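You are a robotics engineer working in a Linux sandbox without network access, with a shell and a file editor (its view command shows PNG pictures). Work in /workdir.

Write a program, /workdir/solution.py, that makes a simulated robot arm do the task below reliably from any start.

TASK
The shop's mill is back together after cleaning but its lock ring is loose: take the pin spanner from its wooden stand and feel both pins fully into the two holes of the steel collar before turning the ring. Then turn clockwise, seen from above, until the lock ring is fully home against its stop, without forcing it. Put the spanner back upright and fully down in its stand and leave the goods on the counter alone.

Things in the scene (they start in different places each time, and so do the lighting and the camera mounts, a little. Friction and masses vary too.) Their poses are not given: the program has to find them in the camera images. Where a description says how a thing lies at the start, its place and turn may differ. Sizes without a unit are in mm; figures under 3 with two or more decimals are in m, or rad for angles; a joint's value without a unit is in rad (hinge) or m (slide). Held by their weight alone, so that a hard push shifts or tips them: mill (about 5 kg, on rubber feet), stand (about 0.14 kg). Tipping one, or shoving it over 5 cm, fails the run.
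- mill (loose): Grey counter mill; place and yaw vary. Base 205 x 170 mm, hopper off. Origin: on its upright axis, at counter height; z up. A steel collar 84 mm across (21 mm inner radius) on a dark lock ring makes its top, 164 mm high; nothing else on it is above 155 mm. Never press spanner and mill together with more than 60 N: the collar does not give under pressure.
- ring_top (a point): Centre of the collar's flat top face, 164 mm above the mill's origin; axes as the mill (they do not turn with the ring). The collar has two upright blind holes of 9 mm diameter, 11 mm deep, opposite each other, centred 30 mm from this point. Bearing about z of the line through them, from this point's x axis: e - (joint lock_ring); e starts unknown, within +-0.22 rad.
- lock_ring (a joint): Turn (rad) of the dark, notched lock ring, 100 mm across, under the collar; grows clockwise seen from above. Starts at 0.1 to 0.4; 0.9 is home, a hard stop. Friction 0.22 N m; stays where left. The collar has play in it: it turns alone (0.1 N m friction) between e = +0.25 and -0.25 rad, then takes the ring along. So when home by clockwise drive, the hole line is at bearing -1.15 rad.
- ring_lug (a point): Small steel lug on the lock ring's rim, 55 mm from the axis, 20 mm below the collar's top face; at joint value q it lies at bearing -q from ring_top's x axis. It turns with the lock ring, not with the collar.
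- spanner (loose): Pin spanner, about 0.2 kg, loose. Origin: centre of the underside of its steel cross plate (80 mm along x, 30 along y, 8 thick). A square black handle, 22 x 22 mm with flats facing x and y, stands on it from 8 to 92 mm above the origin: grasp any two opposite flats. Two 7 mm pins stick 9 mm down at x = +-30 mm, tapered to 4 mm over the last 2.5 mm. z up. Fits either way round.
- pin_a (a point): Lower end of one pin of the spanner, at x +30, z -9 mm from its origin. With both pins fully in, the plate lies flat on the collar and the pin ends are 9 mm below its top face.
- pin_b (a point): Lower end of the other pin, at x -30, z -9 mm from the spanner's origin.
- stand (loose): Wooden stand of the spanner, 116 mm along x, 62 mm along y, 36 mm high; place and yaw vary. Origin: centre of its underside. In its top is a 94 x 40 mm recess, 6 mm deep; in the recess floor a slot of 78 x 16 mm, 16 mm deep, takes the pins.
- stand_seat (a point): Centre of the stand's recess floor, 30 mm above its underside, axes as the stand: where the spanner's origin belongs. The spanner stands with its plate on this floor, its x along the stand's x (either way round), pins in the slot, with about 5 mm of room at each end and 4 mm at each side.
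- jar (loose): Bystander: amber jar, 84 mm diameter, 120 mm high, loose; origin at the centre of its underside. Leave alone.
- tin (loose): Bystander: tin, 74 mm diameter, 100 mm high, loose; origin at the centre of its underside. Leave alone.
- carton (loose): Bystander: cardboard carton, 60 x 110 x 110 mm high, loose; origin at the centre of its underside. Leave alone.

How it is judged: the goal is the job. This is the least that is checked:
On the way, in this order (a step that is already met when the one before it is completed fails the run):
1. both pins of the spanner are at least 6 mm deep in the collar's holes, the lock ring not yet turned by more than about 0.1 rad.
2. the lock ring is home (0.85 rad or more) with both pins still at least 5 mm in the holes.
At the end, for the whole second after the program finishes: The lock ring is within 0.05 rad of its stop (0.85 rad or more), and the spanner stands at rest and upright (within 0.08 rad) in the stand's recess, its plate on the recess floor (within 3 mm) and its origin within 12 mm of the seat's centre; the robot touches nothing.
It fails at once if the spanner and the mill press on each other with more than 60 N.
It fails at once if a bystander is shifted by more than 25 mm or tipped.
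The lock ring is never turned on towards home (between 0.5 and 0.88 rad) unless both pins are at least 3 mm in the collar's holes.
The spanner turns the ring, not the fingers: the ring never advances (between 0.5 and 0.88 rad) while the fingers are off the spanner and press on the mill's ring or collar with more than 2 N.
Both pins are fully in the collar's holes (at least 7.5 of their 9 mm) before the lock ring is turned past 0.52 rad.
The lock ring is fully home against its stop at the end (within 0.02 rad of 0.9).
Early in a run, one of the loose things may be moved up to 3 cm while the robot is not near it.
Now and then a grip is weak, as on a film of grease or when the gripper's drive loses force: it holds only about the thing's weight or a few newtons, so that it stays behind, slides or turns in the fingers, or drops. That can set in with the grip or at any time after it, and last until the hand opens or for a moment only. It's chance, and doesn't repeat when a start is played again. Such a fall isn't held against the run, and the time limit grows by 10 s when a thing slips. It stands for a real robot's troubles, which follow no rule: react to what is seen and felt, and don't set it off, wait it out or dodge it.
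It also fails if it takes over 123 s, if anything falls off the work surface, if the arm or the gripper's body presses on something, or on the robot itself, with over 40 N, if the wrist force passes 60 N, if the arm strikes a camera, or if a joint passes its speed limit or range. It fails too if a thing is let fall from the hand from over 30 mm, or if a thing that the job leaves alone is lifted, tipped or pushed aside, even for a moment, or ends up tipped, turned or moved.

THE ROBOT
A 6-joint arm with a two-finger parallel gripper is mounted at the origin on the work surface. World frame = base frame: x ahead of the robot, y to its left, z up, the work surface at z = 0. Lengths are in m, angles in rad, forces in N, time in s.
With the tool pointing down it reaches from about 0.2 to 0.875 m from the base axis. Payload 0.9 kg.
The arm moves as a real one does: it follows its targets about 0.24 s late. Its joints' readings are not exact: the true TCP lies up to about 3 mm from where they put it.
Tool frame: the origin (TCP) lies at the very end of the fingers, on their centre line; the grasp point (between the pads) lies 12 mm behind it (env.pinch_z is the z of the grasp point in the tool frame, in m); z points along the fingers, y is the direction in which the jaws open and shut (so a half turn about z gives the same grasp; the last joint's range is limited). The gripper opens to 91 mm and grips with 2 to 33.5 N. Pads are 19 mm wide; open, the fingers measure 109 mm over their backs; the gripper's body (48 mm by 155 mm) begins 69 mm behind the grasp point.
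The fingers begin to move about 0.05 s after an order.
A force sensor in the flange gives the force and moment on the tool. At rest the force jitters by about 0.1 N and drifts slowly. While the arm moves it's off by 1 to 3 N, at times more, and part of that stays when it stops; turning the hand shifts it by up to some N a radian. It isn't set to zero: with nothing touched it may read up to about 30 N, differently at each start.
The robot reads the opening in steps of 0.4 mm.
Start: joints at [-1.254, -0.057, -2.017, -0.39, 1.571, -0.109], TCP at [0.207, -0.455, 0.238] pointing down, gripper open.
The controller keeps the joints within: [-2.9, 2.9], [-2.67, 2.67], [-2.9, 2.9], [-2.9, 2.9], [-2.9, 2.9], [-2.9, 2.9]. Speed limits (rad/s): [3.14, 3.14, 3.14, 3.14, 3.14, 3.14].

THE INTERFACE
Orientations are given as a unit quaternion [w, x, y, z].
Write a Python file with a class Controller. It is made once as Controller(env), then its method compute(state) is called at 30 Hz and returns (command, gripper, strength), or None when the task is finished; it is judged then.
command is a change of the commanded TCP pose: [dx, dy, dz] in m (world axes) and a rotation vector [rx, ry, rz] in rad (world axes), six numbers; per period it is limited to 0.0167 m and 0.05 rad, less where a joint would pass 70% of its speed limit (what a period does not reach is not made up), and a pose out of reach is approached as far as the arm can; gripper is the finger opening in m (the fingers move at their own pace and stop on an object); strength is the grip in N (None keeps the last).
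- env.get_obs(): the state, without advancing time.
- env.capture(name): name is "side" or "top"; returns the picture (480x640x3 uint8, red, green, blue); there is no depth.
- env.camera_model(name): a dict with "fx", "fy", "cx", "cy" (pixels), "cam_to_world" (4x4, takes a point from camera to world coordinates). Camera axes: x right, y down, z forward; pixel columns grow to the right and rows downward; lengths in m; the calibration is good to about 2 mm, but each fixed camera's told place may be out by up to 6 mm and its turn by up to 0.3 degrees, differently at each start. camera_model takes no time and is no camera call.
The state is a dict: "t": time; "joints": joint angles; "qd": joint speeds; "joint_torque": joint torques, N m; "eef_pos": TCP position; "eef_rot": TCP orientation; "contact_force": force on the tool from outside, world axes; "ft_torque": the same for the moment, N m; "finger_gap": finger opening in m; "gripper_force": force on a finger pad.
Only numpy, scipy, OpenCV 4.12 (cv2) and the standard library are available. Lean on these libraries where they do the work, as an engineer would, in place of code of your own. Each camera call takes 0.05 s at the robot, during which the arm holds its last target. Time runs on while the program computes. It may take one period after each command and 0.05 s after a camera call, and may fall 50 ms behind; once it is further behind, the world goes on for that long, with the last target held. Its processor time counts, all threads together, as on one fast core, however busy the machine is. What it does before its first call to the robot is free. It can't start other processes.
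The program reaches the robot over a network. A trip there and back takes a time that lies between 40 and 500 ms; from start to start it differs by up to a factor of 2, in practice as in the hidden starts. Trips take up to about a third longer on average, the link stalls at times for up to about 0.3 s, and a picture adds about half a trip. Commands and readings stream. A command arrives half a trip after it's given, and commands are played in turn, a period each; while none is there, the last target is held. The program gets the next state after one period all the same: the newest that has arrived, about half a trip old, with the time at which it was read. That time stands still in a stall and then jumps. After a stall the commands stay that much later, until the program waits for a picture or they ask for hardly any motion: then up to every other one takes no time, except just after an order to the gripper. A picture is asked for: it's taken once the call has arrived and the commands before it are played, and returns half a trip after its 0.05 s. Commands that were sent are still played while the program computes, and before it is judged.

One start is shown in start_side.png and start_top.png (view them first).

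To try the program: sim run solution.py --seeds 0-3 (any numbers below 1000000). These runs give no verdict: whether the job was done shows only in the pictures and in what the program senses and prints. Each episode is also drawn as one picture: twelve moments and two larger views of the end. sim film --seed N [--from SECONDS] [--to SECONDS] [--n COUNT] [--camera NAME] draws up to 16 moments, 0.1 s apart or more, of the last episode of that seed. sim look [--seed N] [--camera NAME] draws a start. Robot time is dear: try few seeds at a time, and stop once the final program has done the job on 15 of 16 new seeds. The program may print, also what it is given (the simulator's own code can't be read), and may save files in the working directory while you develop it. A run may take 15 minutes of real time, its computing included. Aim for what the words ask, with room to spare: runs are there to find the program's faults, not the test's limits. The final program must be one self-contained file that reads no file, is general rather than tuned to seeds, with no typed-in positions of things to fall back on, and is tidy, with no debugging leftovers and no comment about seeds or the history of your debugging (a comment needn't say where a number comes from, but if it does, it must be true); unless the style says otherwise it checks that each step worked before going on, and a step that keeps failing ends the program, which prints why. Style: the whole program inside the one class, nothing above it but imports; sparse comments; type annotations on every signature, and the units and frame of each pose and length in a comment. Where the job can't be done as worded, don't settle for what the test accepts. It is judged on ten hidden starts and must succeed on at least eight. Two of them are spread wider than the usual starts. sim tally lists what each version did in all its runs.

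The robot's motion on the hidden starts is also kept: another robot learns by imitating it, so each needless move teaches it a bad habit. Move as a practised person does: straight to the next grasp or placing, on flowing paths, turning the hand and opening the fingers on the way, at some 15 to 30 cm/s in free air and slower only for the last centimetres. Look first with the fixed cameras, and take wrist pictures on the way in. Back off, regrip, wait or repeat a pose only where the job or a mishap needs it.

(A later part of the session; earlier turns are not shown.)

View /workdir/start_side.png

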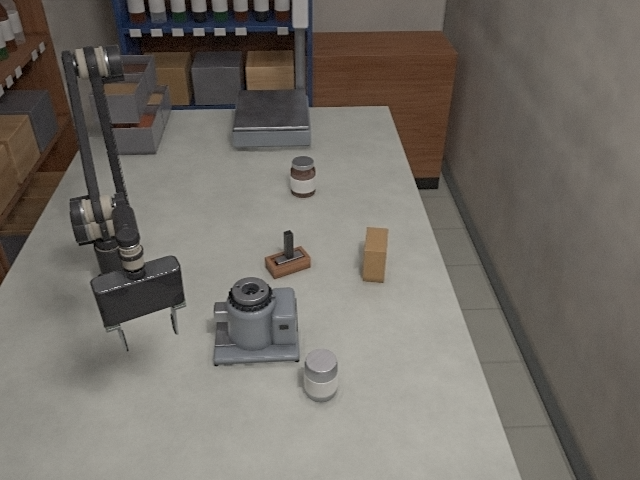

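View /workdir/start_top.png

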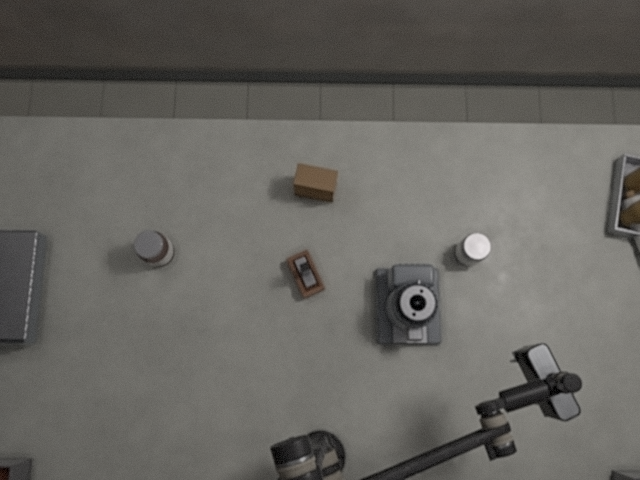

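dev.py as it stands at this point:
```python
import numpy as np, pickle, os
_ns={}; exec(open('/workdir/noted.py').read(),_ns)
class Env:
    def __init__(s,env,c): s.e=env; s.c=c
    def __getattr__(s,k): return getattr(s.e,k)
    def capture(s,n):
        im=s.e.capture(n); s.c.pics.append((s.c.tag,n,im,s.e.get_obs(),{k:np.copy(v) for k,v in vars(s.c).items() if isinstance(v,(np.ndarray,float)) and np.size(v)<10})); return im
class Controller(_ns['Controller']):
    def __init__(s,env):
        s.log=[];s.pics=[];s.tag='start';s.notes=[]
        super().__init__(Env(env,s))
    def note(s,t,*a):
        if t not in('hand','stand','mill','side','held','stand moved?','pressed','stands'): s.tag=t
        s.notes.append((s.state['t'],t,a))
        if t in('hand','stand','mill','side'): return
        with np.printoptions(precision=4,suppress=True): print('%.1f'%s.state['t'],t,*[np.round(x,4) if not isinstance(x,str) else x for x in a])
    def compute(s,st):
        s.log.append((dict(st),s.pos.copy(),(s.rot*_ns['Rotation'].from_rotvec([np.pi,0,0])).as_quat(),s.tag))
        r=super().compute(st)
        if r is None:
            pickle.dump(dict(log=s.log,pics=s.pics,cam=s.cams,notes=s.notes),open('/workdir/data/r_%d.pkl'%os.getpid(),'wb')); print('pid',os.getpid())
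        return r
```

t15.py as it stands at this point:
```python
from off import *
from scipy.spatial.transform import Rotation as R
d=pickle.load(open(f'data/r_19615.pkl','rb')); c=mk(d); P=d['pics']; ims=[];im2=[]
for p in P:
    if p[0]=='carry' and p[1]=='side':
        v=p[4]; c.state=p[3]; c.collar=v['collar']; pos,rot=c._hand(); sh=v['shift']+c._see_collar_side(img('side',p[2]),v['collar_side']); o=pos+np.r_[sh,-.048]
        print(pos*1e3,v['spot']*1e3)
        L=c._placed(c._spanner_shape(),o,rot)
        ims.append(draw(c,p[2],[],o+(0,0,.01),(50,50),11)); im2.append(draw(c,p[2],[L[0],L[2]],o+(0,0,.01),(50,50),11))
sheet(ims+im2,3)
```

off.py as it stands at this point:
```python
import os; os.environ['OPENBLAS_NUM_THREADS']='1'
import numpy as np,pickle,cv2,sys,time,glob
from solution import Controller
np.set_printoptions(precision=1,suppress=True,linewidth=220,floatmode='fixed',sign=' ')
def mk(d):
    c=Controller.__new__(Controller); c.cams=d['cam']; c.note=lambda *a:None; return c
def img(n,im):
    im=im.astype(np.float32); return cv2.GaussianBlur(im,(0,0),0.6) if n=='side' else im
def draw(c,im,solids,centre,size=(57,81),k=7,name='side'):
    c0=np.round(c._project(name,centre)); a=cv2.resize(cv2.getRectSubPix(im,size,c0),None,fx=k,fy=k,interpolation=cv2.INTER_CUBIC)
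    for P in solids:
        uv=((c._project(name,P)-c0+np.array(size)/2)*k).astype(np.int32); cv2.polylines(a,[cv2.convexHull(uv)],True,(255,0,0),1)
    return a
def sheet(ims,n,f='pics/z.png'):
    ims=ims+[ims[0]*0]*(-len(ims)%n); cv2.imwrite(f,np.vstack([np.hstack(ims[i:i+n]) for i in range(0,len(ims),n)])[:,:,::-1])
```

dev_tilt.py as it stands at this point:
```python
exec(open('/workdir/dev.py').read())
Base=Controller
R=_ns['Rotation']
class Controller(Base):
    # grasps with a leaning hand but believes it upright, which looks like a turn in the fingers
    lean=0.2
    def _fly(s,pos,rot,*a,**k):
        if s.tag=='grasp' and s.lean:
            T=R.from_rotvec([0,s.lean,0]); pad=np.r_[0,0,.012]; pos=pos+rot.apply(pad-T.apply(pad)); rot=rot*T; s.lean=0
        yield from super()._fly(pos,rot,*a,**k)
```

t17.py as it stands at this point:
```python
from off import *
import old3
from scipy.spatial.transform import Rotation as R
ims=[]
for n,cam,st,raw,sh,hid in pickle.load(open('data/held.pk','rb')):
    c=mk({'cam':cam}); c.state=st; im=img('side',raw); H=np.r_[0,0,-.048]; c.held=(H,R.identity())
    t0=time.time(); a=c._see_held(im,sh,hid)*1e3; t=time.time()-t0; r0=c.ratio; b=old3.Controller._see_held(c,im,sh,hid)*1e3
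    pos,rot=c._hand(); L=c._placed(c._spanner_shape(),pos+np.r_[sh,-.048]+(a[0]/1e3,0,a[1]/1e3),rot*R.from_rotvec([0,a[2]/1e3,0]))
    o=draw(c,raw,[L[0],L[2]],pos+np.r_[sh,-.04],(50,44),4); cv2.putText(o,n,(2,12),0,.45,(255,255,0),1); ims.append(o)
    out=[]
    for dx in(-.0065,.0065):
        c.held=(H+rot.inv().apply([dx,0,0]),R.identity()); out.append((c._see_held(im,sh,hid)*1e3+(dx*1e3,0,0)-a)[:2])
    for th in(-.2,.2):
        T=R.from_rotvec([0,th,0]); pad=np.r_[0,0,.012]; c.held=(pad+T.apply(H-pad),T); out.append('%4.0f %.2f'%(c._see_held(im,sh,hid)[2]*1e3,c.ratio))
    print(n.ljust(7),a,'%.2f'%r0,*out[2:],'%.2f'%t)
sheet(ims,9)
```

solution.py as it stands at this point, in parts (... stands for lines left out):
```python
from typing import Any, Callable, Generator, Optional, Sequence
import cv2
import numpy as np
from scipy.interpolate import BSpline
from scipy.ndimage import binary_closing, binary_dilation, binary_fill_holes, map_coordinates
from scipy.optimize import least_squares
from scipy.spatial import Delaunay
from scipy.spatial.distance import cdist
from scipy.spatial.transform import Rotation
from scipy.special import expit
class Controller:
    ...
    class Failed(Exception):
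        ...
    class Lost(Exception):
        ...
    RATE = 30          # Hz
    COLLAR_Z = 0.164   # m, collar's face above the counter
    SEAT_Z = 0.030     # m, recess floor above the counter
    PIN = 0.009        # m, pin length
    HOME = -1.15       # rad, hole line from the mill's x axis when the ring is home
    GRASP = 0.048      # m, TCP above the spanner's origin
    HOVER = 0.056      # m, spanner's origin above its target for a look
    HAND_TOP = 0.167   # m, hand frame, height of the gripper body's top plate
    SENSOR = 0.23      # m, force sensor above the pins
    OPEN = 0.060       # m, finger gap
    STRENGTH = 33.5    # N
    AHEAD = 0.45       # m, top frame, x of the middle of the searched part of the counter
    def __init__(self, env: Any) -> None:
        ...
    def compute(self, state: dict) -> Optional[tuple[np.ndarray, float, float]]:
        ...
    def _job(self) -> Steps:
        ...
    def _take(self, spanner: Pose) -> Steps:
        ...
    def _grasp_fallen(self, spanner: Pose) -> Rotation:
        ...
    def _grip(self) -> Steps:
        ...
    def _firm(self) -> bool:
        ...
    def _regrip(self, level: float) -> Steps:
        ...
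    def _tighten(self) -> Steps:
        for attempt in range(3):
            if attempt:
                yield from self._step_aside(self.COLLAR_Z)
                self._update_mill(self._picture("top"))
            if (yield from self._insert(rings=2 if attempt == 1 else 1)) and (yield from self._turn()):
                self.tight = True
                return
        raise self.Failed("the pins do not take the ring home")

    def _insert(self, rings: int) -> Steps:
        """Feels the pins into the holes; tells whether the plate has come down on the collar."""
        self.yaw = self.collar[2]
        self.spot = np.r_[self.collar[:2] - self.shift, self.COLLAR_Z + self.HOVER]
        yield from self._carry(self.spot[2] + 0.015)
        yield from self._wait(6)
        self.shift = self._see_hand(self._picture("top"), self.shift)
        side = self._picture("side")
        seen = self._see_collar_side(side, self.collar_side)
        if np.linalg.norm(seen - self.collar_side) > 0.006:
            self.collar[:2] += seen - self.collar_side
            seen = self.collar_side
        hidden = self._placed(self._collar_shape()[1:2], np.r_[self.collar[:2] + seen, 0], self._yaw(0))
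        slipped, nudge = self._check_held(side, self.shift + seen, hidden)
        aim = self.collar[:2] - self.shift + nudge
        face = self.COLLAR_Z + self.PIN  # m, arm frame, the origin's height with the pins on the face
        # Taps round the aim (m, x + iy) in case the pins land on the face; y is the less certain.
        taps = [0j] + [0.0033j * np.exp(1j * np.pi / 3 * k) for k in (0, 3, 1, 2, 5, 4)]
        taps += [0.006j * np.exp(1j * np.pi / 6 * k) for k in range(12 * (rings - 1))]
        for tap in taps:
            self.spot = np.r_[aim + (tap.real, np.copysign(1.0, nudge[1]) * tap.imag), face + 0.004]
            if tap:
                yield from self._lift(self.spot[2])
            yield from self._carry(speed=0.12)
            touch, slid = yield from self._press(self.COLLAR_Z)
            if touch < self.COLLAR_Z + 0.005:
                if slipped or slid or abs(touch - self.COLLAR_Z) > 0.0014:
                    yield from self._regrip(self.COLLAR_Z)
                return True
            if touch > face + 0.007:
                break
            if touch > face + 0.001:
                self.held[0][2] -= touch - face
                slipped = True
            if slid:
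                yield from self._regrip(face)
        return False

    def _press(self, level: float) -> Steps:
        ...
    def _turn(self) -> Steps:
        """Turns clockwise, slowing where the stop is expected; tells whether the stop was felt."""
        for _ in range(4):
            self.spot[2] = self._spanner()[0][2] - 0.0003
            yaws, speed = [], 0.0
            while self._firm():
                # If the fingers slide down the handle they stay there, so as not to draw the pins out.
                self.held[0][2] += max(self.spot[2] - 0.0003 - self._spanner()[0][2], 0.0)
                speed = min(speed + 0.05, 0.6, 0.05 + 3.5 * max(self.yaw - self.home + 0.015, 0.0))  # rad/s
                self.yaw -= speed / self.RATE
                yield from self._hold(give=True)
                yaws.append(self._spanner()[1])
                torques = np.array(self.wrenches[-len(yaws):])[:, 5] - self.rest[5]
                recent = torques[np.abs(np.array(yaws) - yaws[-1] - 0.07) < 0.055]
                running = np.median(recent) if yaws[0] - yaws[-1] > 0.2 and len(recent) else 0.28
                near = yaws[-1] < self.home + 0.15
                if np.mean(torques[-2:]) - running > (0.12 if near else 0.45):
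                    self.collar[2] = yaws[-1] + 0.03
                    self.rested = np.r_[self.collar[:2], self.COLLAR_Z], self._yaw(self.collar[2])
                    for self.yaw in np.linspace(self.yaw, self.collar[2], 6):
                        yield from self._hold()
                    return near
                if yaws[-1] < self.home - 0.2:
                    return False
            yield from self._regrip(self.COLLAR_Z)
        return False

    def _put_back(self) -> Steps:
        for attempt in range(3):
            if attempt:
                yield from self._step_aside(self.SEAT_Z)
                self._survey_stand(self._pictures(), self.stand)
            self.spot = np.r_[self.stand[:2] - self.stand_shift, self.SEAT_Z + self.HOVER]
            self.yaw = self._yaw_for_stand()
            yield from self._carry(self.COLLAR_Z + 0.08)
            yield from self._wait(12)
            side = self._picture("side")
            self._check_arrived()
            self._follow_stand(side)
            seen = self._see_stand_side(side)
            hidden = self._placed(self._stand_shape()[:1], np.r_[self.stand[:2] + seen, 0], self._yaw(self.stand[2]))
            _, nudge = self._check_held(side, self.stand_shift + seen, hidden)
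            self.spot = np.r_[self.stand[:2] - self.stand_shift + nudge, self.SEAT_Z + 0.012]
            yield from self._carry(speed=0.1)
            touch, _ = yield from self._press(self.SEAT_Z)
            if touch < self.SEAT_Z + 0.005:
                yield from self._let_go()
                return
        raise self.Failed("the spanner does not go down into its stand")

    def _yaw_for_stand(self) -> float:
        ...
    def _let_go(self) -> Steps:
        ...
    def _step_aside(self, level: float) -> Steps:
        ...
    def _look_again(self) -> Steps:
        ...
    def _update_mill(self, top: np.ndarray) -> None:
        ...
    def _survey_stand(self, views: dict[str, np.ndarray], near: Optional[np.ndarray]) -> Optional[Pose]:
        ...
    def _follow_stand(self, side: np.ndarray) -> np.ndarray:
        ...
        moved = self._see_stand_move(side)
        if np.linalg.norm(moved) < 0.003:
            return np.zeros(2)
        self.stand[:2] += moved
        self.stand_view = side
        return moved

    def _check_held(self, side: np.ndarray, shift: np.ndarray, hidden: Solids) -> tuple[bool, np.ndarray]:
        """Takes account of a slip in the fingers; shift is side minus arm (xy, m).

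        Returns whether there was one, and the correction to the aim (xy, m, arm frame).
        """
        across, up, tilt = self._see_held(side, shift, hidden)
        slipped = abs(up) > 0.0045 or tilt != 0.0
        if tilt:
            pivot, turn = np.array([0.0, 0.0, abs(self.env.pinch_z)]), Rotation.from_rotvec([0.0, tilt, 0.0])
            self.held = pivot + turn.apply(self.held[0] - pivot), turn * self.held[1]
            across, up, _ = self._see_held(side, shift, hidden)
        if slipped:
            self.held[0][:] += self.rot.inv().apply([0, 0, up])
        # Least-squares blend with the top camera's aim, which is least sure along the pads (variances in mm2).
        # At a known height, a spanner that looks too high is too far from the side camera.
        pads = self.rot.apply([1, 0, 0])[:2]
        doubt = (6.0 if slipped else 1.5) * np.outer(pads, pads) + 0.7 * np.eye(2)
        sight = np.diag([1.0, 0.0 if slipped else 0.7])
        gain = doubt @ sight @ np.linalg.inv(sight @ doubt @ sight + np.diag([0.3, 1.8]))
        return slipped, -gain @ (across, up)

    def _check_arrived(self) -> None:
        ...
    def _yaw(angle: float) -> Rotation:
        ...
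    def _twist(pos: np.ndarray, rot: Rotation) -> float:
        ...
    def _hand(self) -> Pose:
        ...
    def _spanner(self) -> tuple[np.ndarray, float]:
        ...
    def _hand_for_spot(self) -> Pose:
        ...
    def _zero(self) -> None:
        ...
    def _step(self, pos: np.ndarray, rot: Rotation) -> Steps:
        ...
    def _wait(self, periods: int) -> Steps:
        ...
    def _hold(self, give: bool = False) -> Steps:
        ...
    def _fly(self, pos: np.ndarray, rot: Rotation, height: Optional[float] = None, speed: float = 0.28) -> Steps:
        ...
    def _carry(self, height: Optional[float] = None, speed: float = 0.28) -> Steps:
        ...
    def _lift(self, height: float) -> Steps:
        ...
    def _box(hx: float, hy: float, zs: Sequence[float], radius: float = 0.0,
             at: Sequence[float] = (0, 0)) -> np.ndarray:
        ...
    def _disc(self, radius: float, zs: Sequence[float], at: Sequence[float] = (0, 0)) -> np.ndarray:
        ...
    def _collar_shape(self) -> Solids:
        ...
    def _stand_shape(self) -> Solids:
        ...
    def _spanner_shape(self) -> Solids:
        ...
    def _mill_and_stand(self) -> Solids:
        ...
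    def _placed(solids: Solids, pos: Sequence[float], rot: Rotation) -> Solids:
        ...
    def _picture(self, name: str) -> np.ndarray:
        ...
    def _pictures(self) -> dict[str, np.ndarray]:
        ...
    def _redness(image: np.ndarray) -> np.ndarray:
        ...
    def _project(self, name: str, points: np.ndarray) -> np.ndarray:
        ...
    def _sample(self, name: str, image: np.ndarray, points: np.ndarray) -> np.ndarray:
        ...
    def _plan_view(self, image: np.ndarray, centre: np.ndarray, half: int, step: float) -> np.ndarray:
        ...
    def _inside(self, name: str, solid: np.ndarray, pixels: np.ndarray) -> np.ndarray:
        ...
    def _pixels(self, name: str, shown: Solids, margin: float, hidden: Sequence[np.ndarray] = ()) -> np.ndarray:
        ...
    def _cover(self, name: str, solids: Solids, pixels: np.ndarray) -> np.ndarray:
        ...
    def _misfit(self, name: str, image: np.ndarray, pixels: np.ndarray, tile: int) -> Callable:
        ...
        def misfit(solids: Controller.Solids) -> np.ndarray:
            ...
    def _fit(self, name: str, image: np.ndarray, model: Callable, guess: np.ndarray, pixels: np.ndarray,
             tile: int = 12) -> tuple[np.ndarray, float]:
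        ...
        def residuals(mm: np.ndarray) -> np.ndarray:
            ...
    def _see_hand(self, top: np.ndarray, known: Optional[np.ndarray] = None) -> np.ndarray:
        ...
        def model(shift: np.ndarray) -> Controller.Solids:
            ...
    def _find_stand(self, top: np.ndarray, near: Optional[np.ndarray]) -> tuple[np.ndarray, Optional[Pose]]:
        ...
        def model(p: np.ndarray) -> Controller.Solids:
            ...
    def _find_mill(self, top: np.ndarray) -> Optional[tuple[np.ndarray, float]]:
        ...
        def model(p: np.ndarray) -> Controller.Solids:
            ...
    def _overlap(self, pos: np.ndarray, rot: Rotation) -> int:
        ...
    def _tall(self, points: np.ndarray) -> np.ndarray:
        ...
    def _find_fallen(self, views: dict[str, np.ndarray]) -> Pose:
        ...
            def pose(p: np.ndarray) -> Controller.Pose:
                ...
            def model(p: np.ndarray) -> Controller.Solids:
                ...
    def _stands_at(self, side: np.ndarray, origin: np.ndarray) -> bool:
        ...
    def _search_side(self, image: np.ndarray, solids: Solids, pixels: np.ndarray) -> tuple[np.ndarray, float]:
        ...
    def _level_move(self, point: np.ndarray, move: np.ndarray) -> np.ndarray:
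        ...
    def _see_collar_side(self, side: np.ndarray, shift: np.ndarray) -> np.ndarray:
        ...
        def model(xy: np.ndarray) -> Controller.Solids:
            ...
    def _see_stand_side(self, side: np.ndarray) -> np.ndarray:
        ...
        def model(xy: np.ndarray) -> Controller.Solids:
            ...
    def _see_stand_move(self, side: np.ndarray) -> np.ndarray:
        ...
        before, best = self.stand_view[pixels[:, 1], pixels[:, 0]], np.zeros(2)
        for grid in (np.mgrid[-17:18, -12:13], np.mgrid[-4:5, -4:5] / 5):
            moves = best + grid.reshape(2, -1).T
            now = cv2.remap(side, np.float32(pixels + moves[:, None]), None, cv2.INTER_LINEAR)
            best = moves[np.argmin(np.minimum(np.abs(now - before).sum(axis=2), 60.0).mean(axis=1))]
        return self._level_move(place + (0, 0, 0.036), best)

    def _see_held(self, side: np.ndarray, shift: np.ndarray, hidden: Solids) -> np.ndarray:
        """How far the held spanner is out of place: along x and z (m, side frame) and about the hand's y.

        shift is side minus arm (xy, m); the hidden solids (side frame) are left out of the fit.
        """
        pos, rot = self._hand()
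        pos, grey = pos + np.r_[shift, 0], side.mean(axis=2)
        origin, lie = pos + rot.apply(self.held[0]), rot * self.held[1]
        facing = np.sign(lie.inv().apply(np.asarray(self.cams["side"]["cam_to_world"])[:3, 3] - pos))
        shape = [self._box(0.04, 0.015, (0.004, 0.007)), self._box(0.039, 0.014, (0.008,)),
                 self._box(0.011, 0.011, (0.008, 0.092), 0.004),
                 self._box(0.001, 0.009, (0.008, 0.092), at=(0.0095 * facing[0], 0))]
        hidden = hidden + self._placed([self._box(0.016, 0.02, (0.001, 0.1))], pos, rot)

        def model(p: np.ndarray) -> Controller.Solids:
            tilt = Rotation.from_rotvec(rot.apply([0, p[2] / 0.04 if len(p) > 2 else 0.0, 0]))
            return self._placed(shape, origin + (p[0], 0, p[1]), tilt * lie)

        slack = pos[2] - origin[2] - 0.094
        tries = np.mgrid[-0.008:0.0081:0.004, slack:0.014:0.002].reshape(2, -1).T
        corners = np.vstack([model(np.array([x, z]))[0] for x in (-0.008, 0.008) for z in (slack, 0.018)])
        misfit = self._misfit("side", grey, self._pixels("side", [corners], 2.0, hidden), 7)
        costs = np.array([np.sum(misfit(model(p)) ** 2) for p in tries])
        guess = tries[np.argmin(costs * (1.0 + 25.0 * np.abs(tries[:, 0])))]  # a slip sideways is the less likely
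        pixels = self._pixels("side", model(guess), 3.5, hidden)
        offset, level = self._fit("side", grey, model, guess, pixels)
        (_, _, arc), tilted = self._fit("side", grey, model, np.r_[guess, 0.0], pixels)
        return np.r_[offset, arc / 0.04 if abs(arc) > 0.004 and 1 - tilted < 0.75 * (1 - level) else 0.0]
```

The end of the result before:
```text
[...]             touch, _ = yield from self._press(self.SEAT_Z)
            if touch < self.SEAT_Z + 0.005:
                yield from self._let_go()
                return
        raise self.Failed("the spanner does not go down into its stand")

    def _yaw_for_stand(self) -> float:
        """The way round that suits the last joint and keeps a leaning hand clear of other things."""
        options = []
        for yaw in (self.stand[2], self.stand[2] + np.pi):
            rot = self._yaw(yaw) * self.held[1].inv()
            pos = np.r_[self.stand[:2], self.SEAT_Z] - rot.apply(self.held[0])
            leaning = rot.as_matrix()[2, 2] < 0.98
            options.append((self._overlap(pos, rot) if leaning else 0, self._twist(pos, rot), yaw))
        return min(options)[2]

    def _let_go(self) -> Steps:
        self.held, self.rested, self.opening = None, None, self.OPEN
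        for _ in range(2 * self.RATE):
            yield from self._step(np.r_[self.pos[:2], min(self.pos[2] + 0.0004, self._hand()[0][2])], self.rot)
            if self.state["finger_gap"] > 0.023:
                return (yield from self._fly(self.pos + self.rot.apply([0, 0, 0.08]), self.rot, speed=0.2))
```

```bash
cd /workdir && python3 - <<'E'
for f in('solution.py','noted.py'):
    s=open(f).read()
    a='''                near = yaws[-1] < self.home + 0.15
                if np.mean(torques[-2:]) - running > (0.12 if near else 0.45):
'''
    assert a in s
    s=s.replace(a,'''                short = yaws[-1] - self.home
                if np.mean(torques[-2:]) - running > np.interp(short, (0.0, 0.3), (0.12, 0.45)):  # N m
''').replace('''                    return near
                if yaws[-1] < self.home - 0.2:''','''                    return short < 0.15
                if short < -0.2:''')
    open(f,'w').write(s)
E
sim run solution.py --seeds 100-103
```

```text
seed 100: ran (56.23 s, 2.88 s of it while the program computed)
  peaks (forces smoothed over 0.04 s; joint_speed as a share of its limit): {'wrist_N': 20.54, 'joint_speed': 0.57}
  printed:
    The grip has slipped; gripping afresh.
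    The grip has slipped; gripping afresh.
    The ring is against its stop and the spanner is back in its stand.
seed 101: ran (27.14 s, 1.07 s of it while the program computed)
  peaks (forces smoothed over 0.04 s; joint_speed as a share of its limit): {'wrist_N': 13.95, 'joint_speed': 0.22}
  printed:
    The ring is against its stop and the spanner is back in its stand.
seed 102: ran (28.84 s, 1.77 s of it while the program computed)
  peaks (forces smoothed over 0.04 s; joint_speed as a share of its limit): {'wrist_N': 18.73, 'joint_speed': 0.42}
  printed:
    The grip has slipped; gripping afresh.
    The ring is against its stop and the spanner is back in its stand.
seed 103: ran (26.29 s, 1.59 s of it while the program computed)
  peaks (forces smoothed over 0.04 s; joint_speed as a share of its limit): {'wrist_N': 10.17, 'joint_speed': 0.27}
  printed:
    The ring is against its stop and the spanner is back in its stand.
seed 100 drawn, picture: /workdir/pics/film_66_100.png
seed 101 drawn, picture: /workdir/pics/film_66_101.png
seed 102 drawn, picture: /workdir/pics/film_66_102.png
seed 103 drawn, picture: /workdir/pics/film_66_103.png
4 run
```

View /workdir/pics/film_66_100.png

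```bash
cd /workdir && sim film --seed 100 --from 9 --to 46 --n 16 --camera side
```

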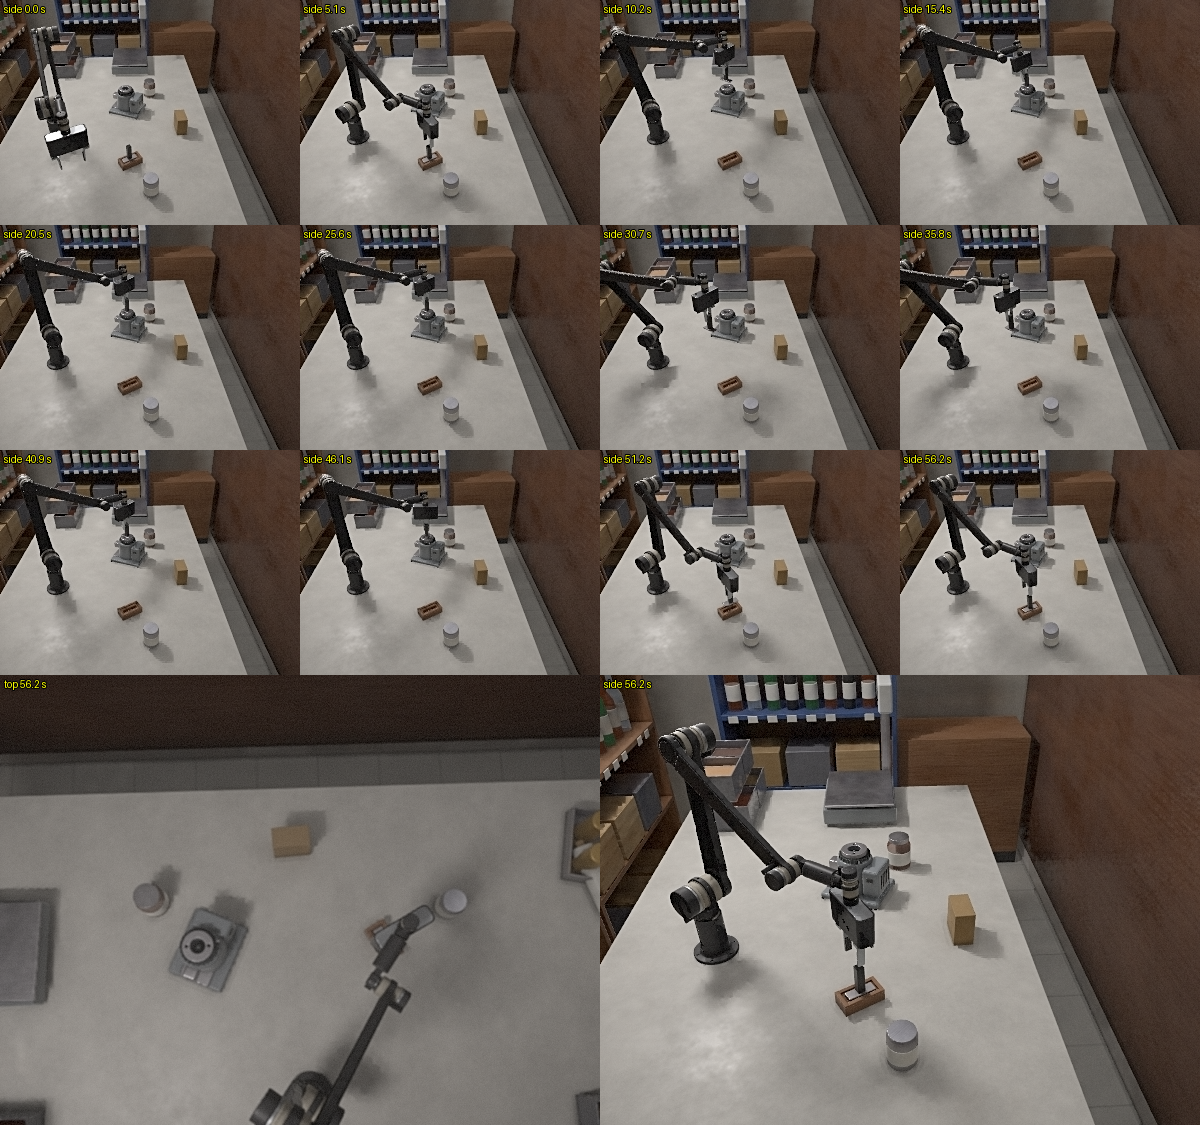

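```text
picture: /workdir/pics/part_2_100.png
```

```bash
cd /workdir && sim run dev.py --seeds 100,102
```

```text
seed 100: ran (75.81 s, 4.38 s of it while the program computed)
  peaks (forces smoothed over 0.04 s; joint_speed as a share of its limit): {'wrist_N': 12.87, 'joint_speed': 0.42}
  printed:
    0.8 take
    5.5 stand moved? [-0.4722 -0.6469]
    5.5 grasp
    7.3 carry
    11.5 held 1.8077 -0.7533 0.2059
    11.5 held 7.5396 -0.6589 0.0
    11.5 insert [0.4057 0.2969]
    13.3 pressed 13.4062 0.3881 9.5835 0
    17.0 pressed 8.9967 0.9136 14.8874 45
    20.8 pressed 9.299 0.7528 13.1592 45
    24.9 pressed 2.1523 0.1603 4.3045 30
    The grip has slipped; gripping afresh.
    24.9 regrip
    26.5 turn -1.5642
    32.8 aside
    37.3 carry
    42.9 held 3.9899 3.3876 0.0
    42.9 insert [0.4102 0.2914]
    47.1 pressed 7.4288 0.8984 13.5111 45
    50.2 pressed 0.0522 0.25 5.0139 12
    50.2 turn -1.566
    55.7 aside
    60.2 carry
    65.4 held 3.9842 3.3632 0.0
    65.4 insert [0.4103 0.2912]
    68.7 pressed 0.3286 0.204 5.6145 11
    68.7 turn -1.5609
    Stopped: the pins do not take the ring home.
    pid 28875
seed 102: ran (27.25 s, 1.53 s of it while the program computed)
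  peaks (forces smoothed over 0.04 s; joint_speed as a share of its limit): {'wrist_N': 10.19, 'joint_speed': 0.42}
  printed:
    0.9 take
    5.1 stand moved? [ 0. -0.]
    5.1 grasp
    7.1 carry
    10.5 held -0.5499 -1.0599 0.0
    10.5 insert [0.4872 0.1104]
    14.0 pressed 0.3869 0.1412 7.3571 15
    14.0 turn -1.3385
    17.3 stop -0.0569
    17.5 back
    21.1 stand moved? [-0.4528  0.8368]
    21.1 stand moved? [-0.0092  0.3156]
    21.1 held -0.3836 3.5562 0.0
    22.2 place
    24.5 pressed 0.0094 0.0462 6.9469 13
    The ring is against its stop and the spanner is back in its stand.
    pid 28876
seed 100 drawn, picture: /workdir/pics/film_68_100.png
seed 102 drawn, picture: /workdir/pics/film_68_102.png
2 run
```

```bash
cd /workdir && sed -i 's/r_19615/r_28875/' t15.py && python3 t15.py
```

View /workdir/pics/z.png

```text
[ 411.7  290.2  268.1] [ 412.0  290.5  220.0]
[ 412.5  291.5  267.6] [ 412.7  291.8  220.0]
[ 412.9  291.6  267.6] [ 413.1  291.9  220.0]
```

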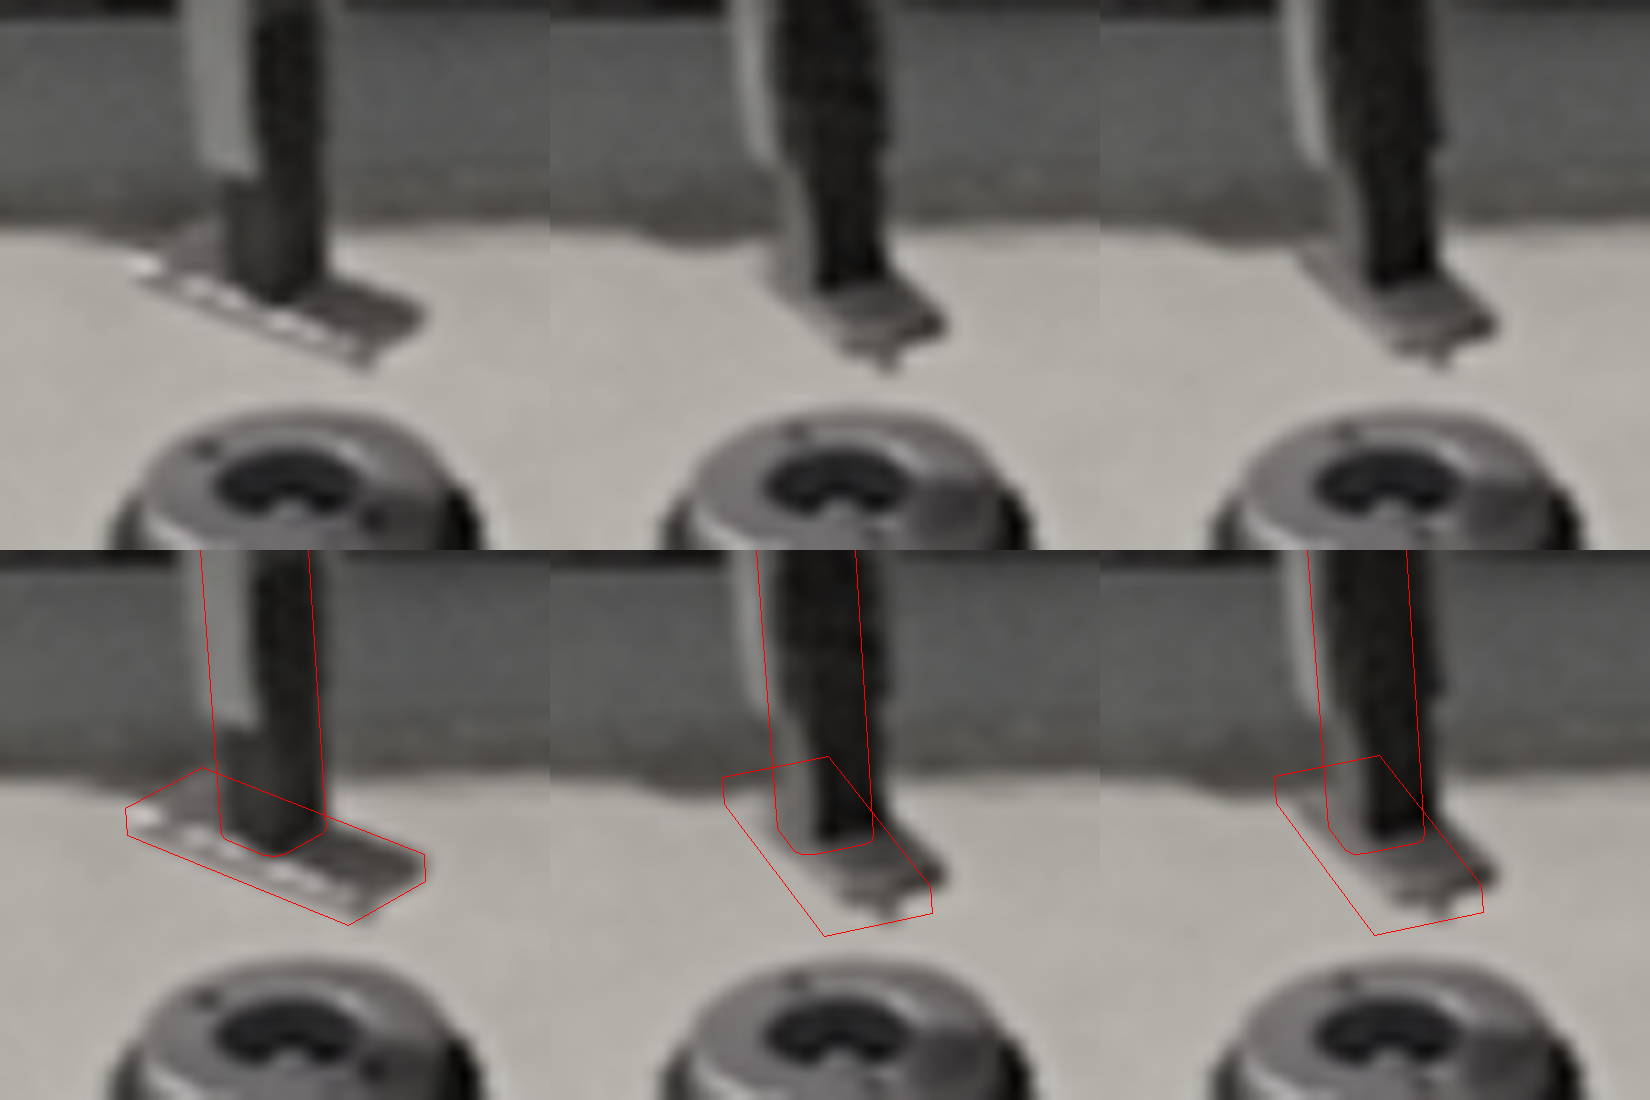

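```bash
cd /workdir && python3 - <<'E'
for f in('solution.py','noted.py'):
    s=open(f).read()
    def rep(a,b,n=1):
        global s
        assert s.count(a)==n,(f,a,s.count(a)); s=s.replace(a,b)
    a=s.index('        slack = pos[2] - origin[2] - 0.094')
    s=s[:a]+'''        slack = pos[2] - origin[2] - 0.094
        xs = np.linspace(-0.008, 0.008, 5) if wide else [0.0]
        tries = np.array([(x, z) for x in xs for z in np.arange(slack, 0.014, 0.002)])
        corners = np.vstack([model(np.array([x, z]))[0] for x in xs for z in (slack, 0.014)])
        misfit = self._misfit("side", grey, self._pixels("side", [corners], 2.0, hidden), 7)
        costs = np.array([np.sum(misfit(model(p)) ** 2) for p in tries])
        guess = tries[np.argmin(costs * (1.0 + 25.0 * np.abs(tries[:, 0])))]  # a slip sideways is the less likely
        pixels = self._pixels("side", model(guess), 3.5, hidden)
        offset, level = self._fit("side", grey, model, guess, pixels)
        if wide:
            (_, _, arc), tilted = self._fit("side", grey, model, np.r_[guess, 0.0], pixels)
            if abs(arc) > 0.004 and 1 - tilted < 0.75 * (1 - level):
                return np.r_[offset, arc / 0.04]
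        return np.r_[offset, 0.0]
'''
    rep("def _see_held(self, side: np.ndarray, shift: np.ndarray, hidden: Solids) ->","def _see_held(self, side: np.ndarray, shift: np.ndarray, hidden: Solids, wide: bool) ->")
    rep("def _check_held(self, side: np.ndarray, shift: np.ndarray, hidden: Solids) ->","def _check_held(self, side: np.ndarray, shift: np.ndarray, hidden: Solids, retry: bool) ->")
    rep("self._see_held(side, shift, hidden)","self._see_held(side, shift, hidden, wide=retry)",2)
    rep("self._check_held(side, self.shift + seen, hidden)","self._check_held(side, self.shift + seen, hidden, attempt > 0)")
    rep("self._check_held(side, self.stand_shift + seen, hidden)","self._check_held(side, self.stand_shift + seen, hidden, attempt > 0)")
    rep("self._insert(rings=2 if attempt == 1 else 1)","self._insert(attempt)")
    rep("def _insert(self, rings: int)","def _insert(self, attempt: int)")
    rep("for k in range(12 * (rings - 1))]","for k in range(12) if attempt == 1]")
    rep('''        Returns whether there was one, and''','''        Clutter can pass for a turn in the fingers, so that is looked for only after a failed try.
        Returns whether there was a slip, and''')
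    open(f,'w').write(s)
E
python3 - <<'E'
import sys; sys.path.insert(0,'/workdir')
import os; os.chdir('/workdir')
from off import *
import old3
from scipy.spatial.transform import Rotation as R
D=[]
for n,cam,st,raw,sh,hid in pickle.load(open('data/held.pk','rb')):
    c=mk({'cam':cam}); c.state=st; im=img('side',raw); c.held=(np.r_[0,0,-.048],R.identity())
    D.append(np.abs(c._see_held(im,sh,hid,False)[:2]-old3.Controller._see_held(c,im,sh,hid)).max()*1e3)
print(np.array(D))
E
sim run dev.py --seeds 100; sim run dev_tilt.py --seeds 28
```

```text
[ 0.0  0.0  0.0  0.0  0.0  0.0  0.0  0.0  0.0  0.0  0.0  0.0  0.0  0.0  0.0  0.0  0.0  0.0  0.0  0.0  0.0  0.0  0.0  0.0  0.0  0.0  0.0  0.0  0.0  0.0  0.0  0.0  0.0  0.0  0.0  0.0  0.0  0.0  0.0]
seed 100: ran (29.78 s, 3.88 s of it while the program computed)
  peaks (forces smoothed over 0.04 s; joint_speed as a share of its limit): {'wrist_N': 9.98, 'joint_speed': 0.55}
  printed:
    0.8 take
    6.6 stand moved? [-0.4722 -0.6469]
    6.6 grasp
    8.8 carry
    13.1 held 1.8481 -1.6983 0.0
    13.1 insert [0.4111 0.2928]
    16.1 pressed 0.6044 0.1624 6.9141 10
    16.1 turn -1.5678
    19.5 stop -0.0515
    19.7 back
    23.8 stand moved? [-0.972   1.4059]
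    23.8 stand moved? [-1.2906  1.6409]
    23.8 held 1.1947 -0.7706 0.0
    24.9 place
    27.1 pressed 0.0276 0.0505 7.7567 12
    The ring is against its stop and the spanner is back in its stand.
    pid 31134
seed 100 drawn, picture: /workdir/pics/film_69_100.png
1 run
seed 28: ran (34.46 s, 1.41 s of it while the program computed)
  peaks (forces smoothed over 0.04 s; joint_speed as a share of its limit): {'wrist_N': 10.17, 'joint_speed': 0.43}
  printed:
    0.7 take
    4.1 stand moved? [ 0. -0.]
    4.1 grasp
    6.1 carry
    9.9 held 7.0761 0.5727 0.0
    9.9 insert [0.604  0.2687]
    13.7 pressed 7.8639 1.6933 12.0786 45
    The grip has slipped; gripping afresh.
    13.7 regrip
    The spanner is out of the fingers; looking for it.
    16.0 look
    16.4 stands 145.8593 145.0052 142.4889
    21.4 stands 133.6954 59.1956 92.0023
    21.4 take
    25.8 grasp
    27.2 carry
    The spanner is out of the fingers; looking for it.
    27.3 look
    27.7 stands 133.8165 100.9078 46.7734
    32.6 stands 134.6155 137.8688 44.9502
    Stopped: the spanner is nowhere in the open on the counter.
    pid 32144
seed 28 drawn, picture: /workdir/pics/film_70_28.png
1 run
```

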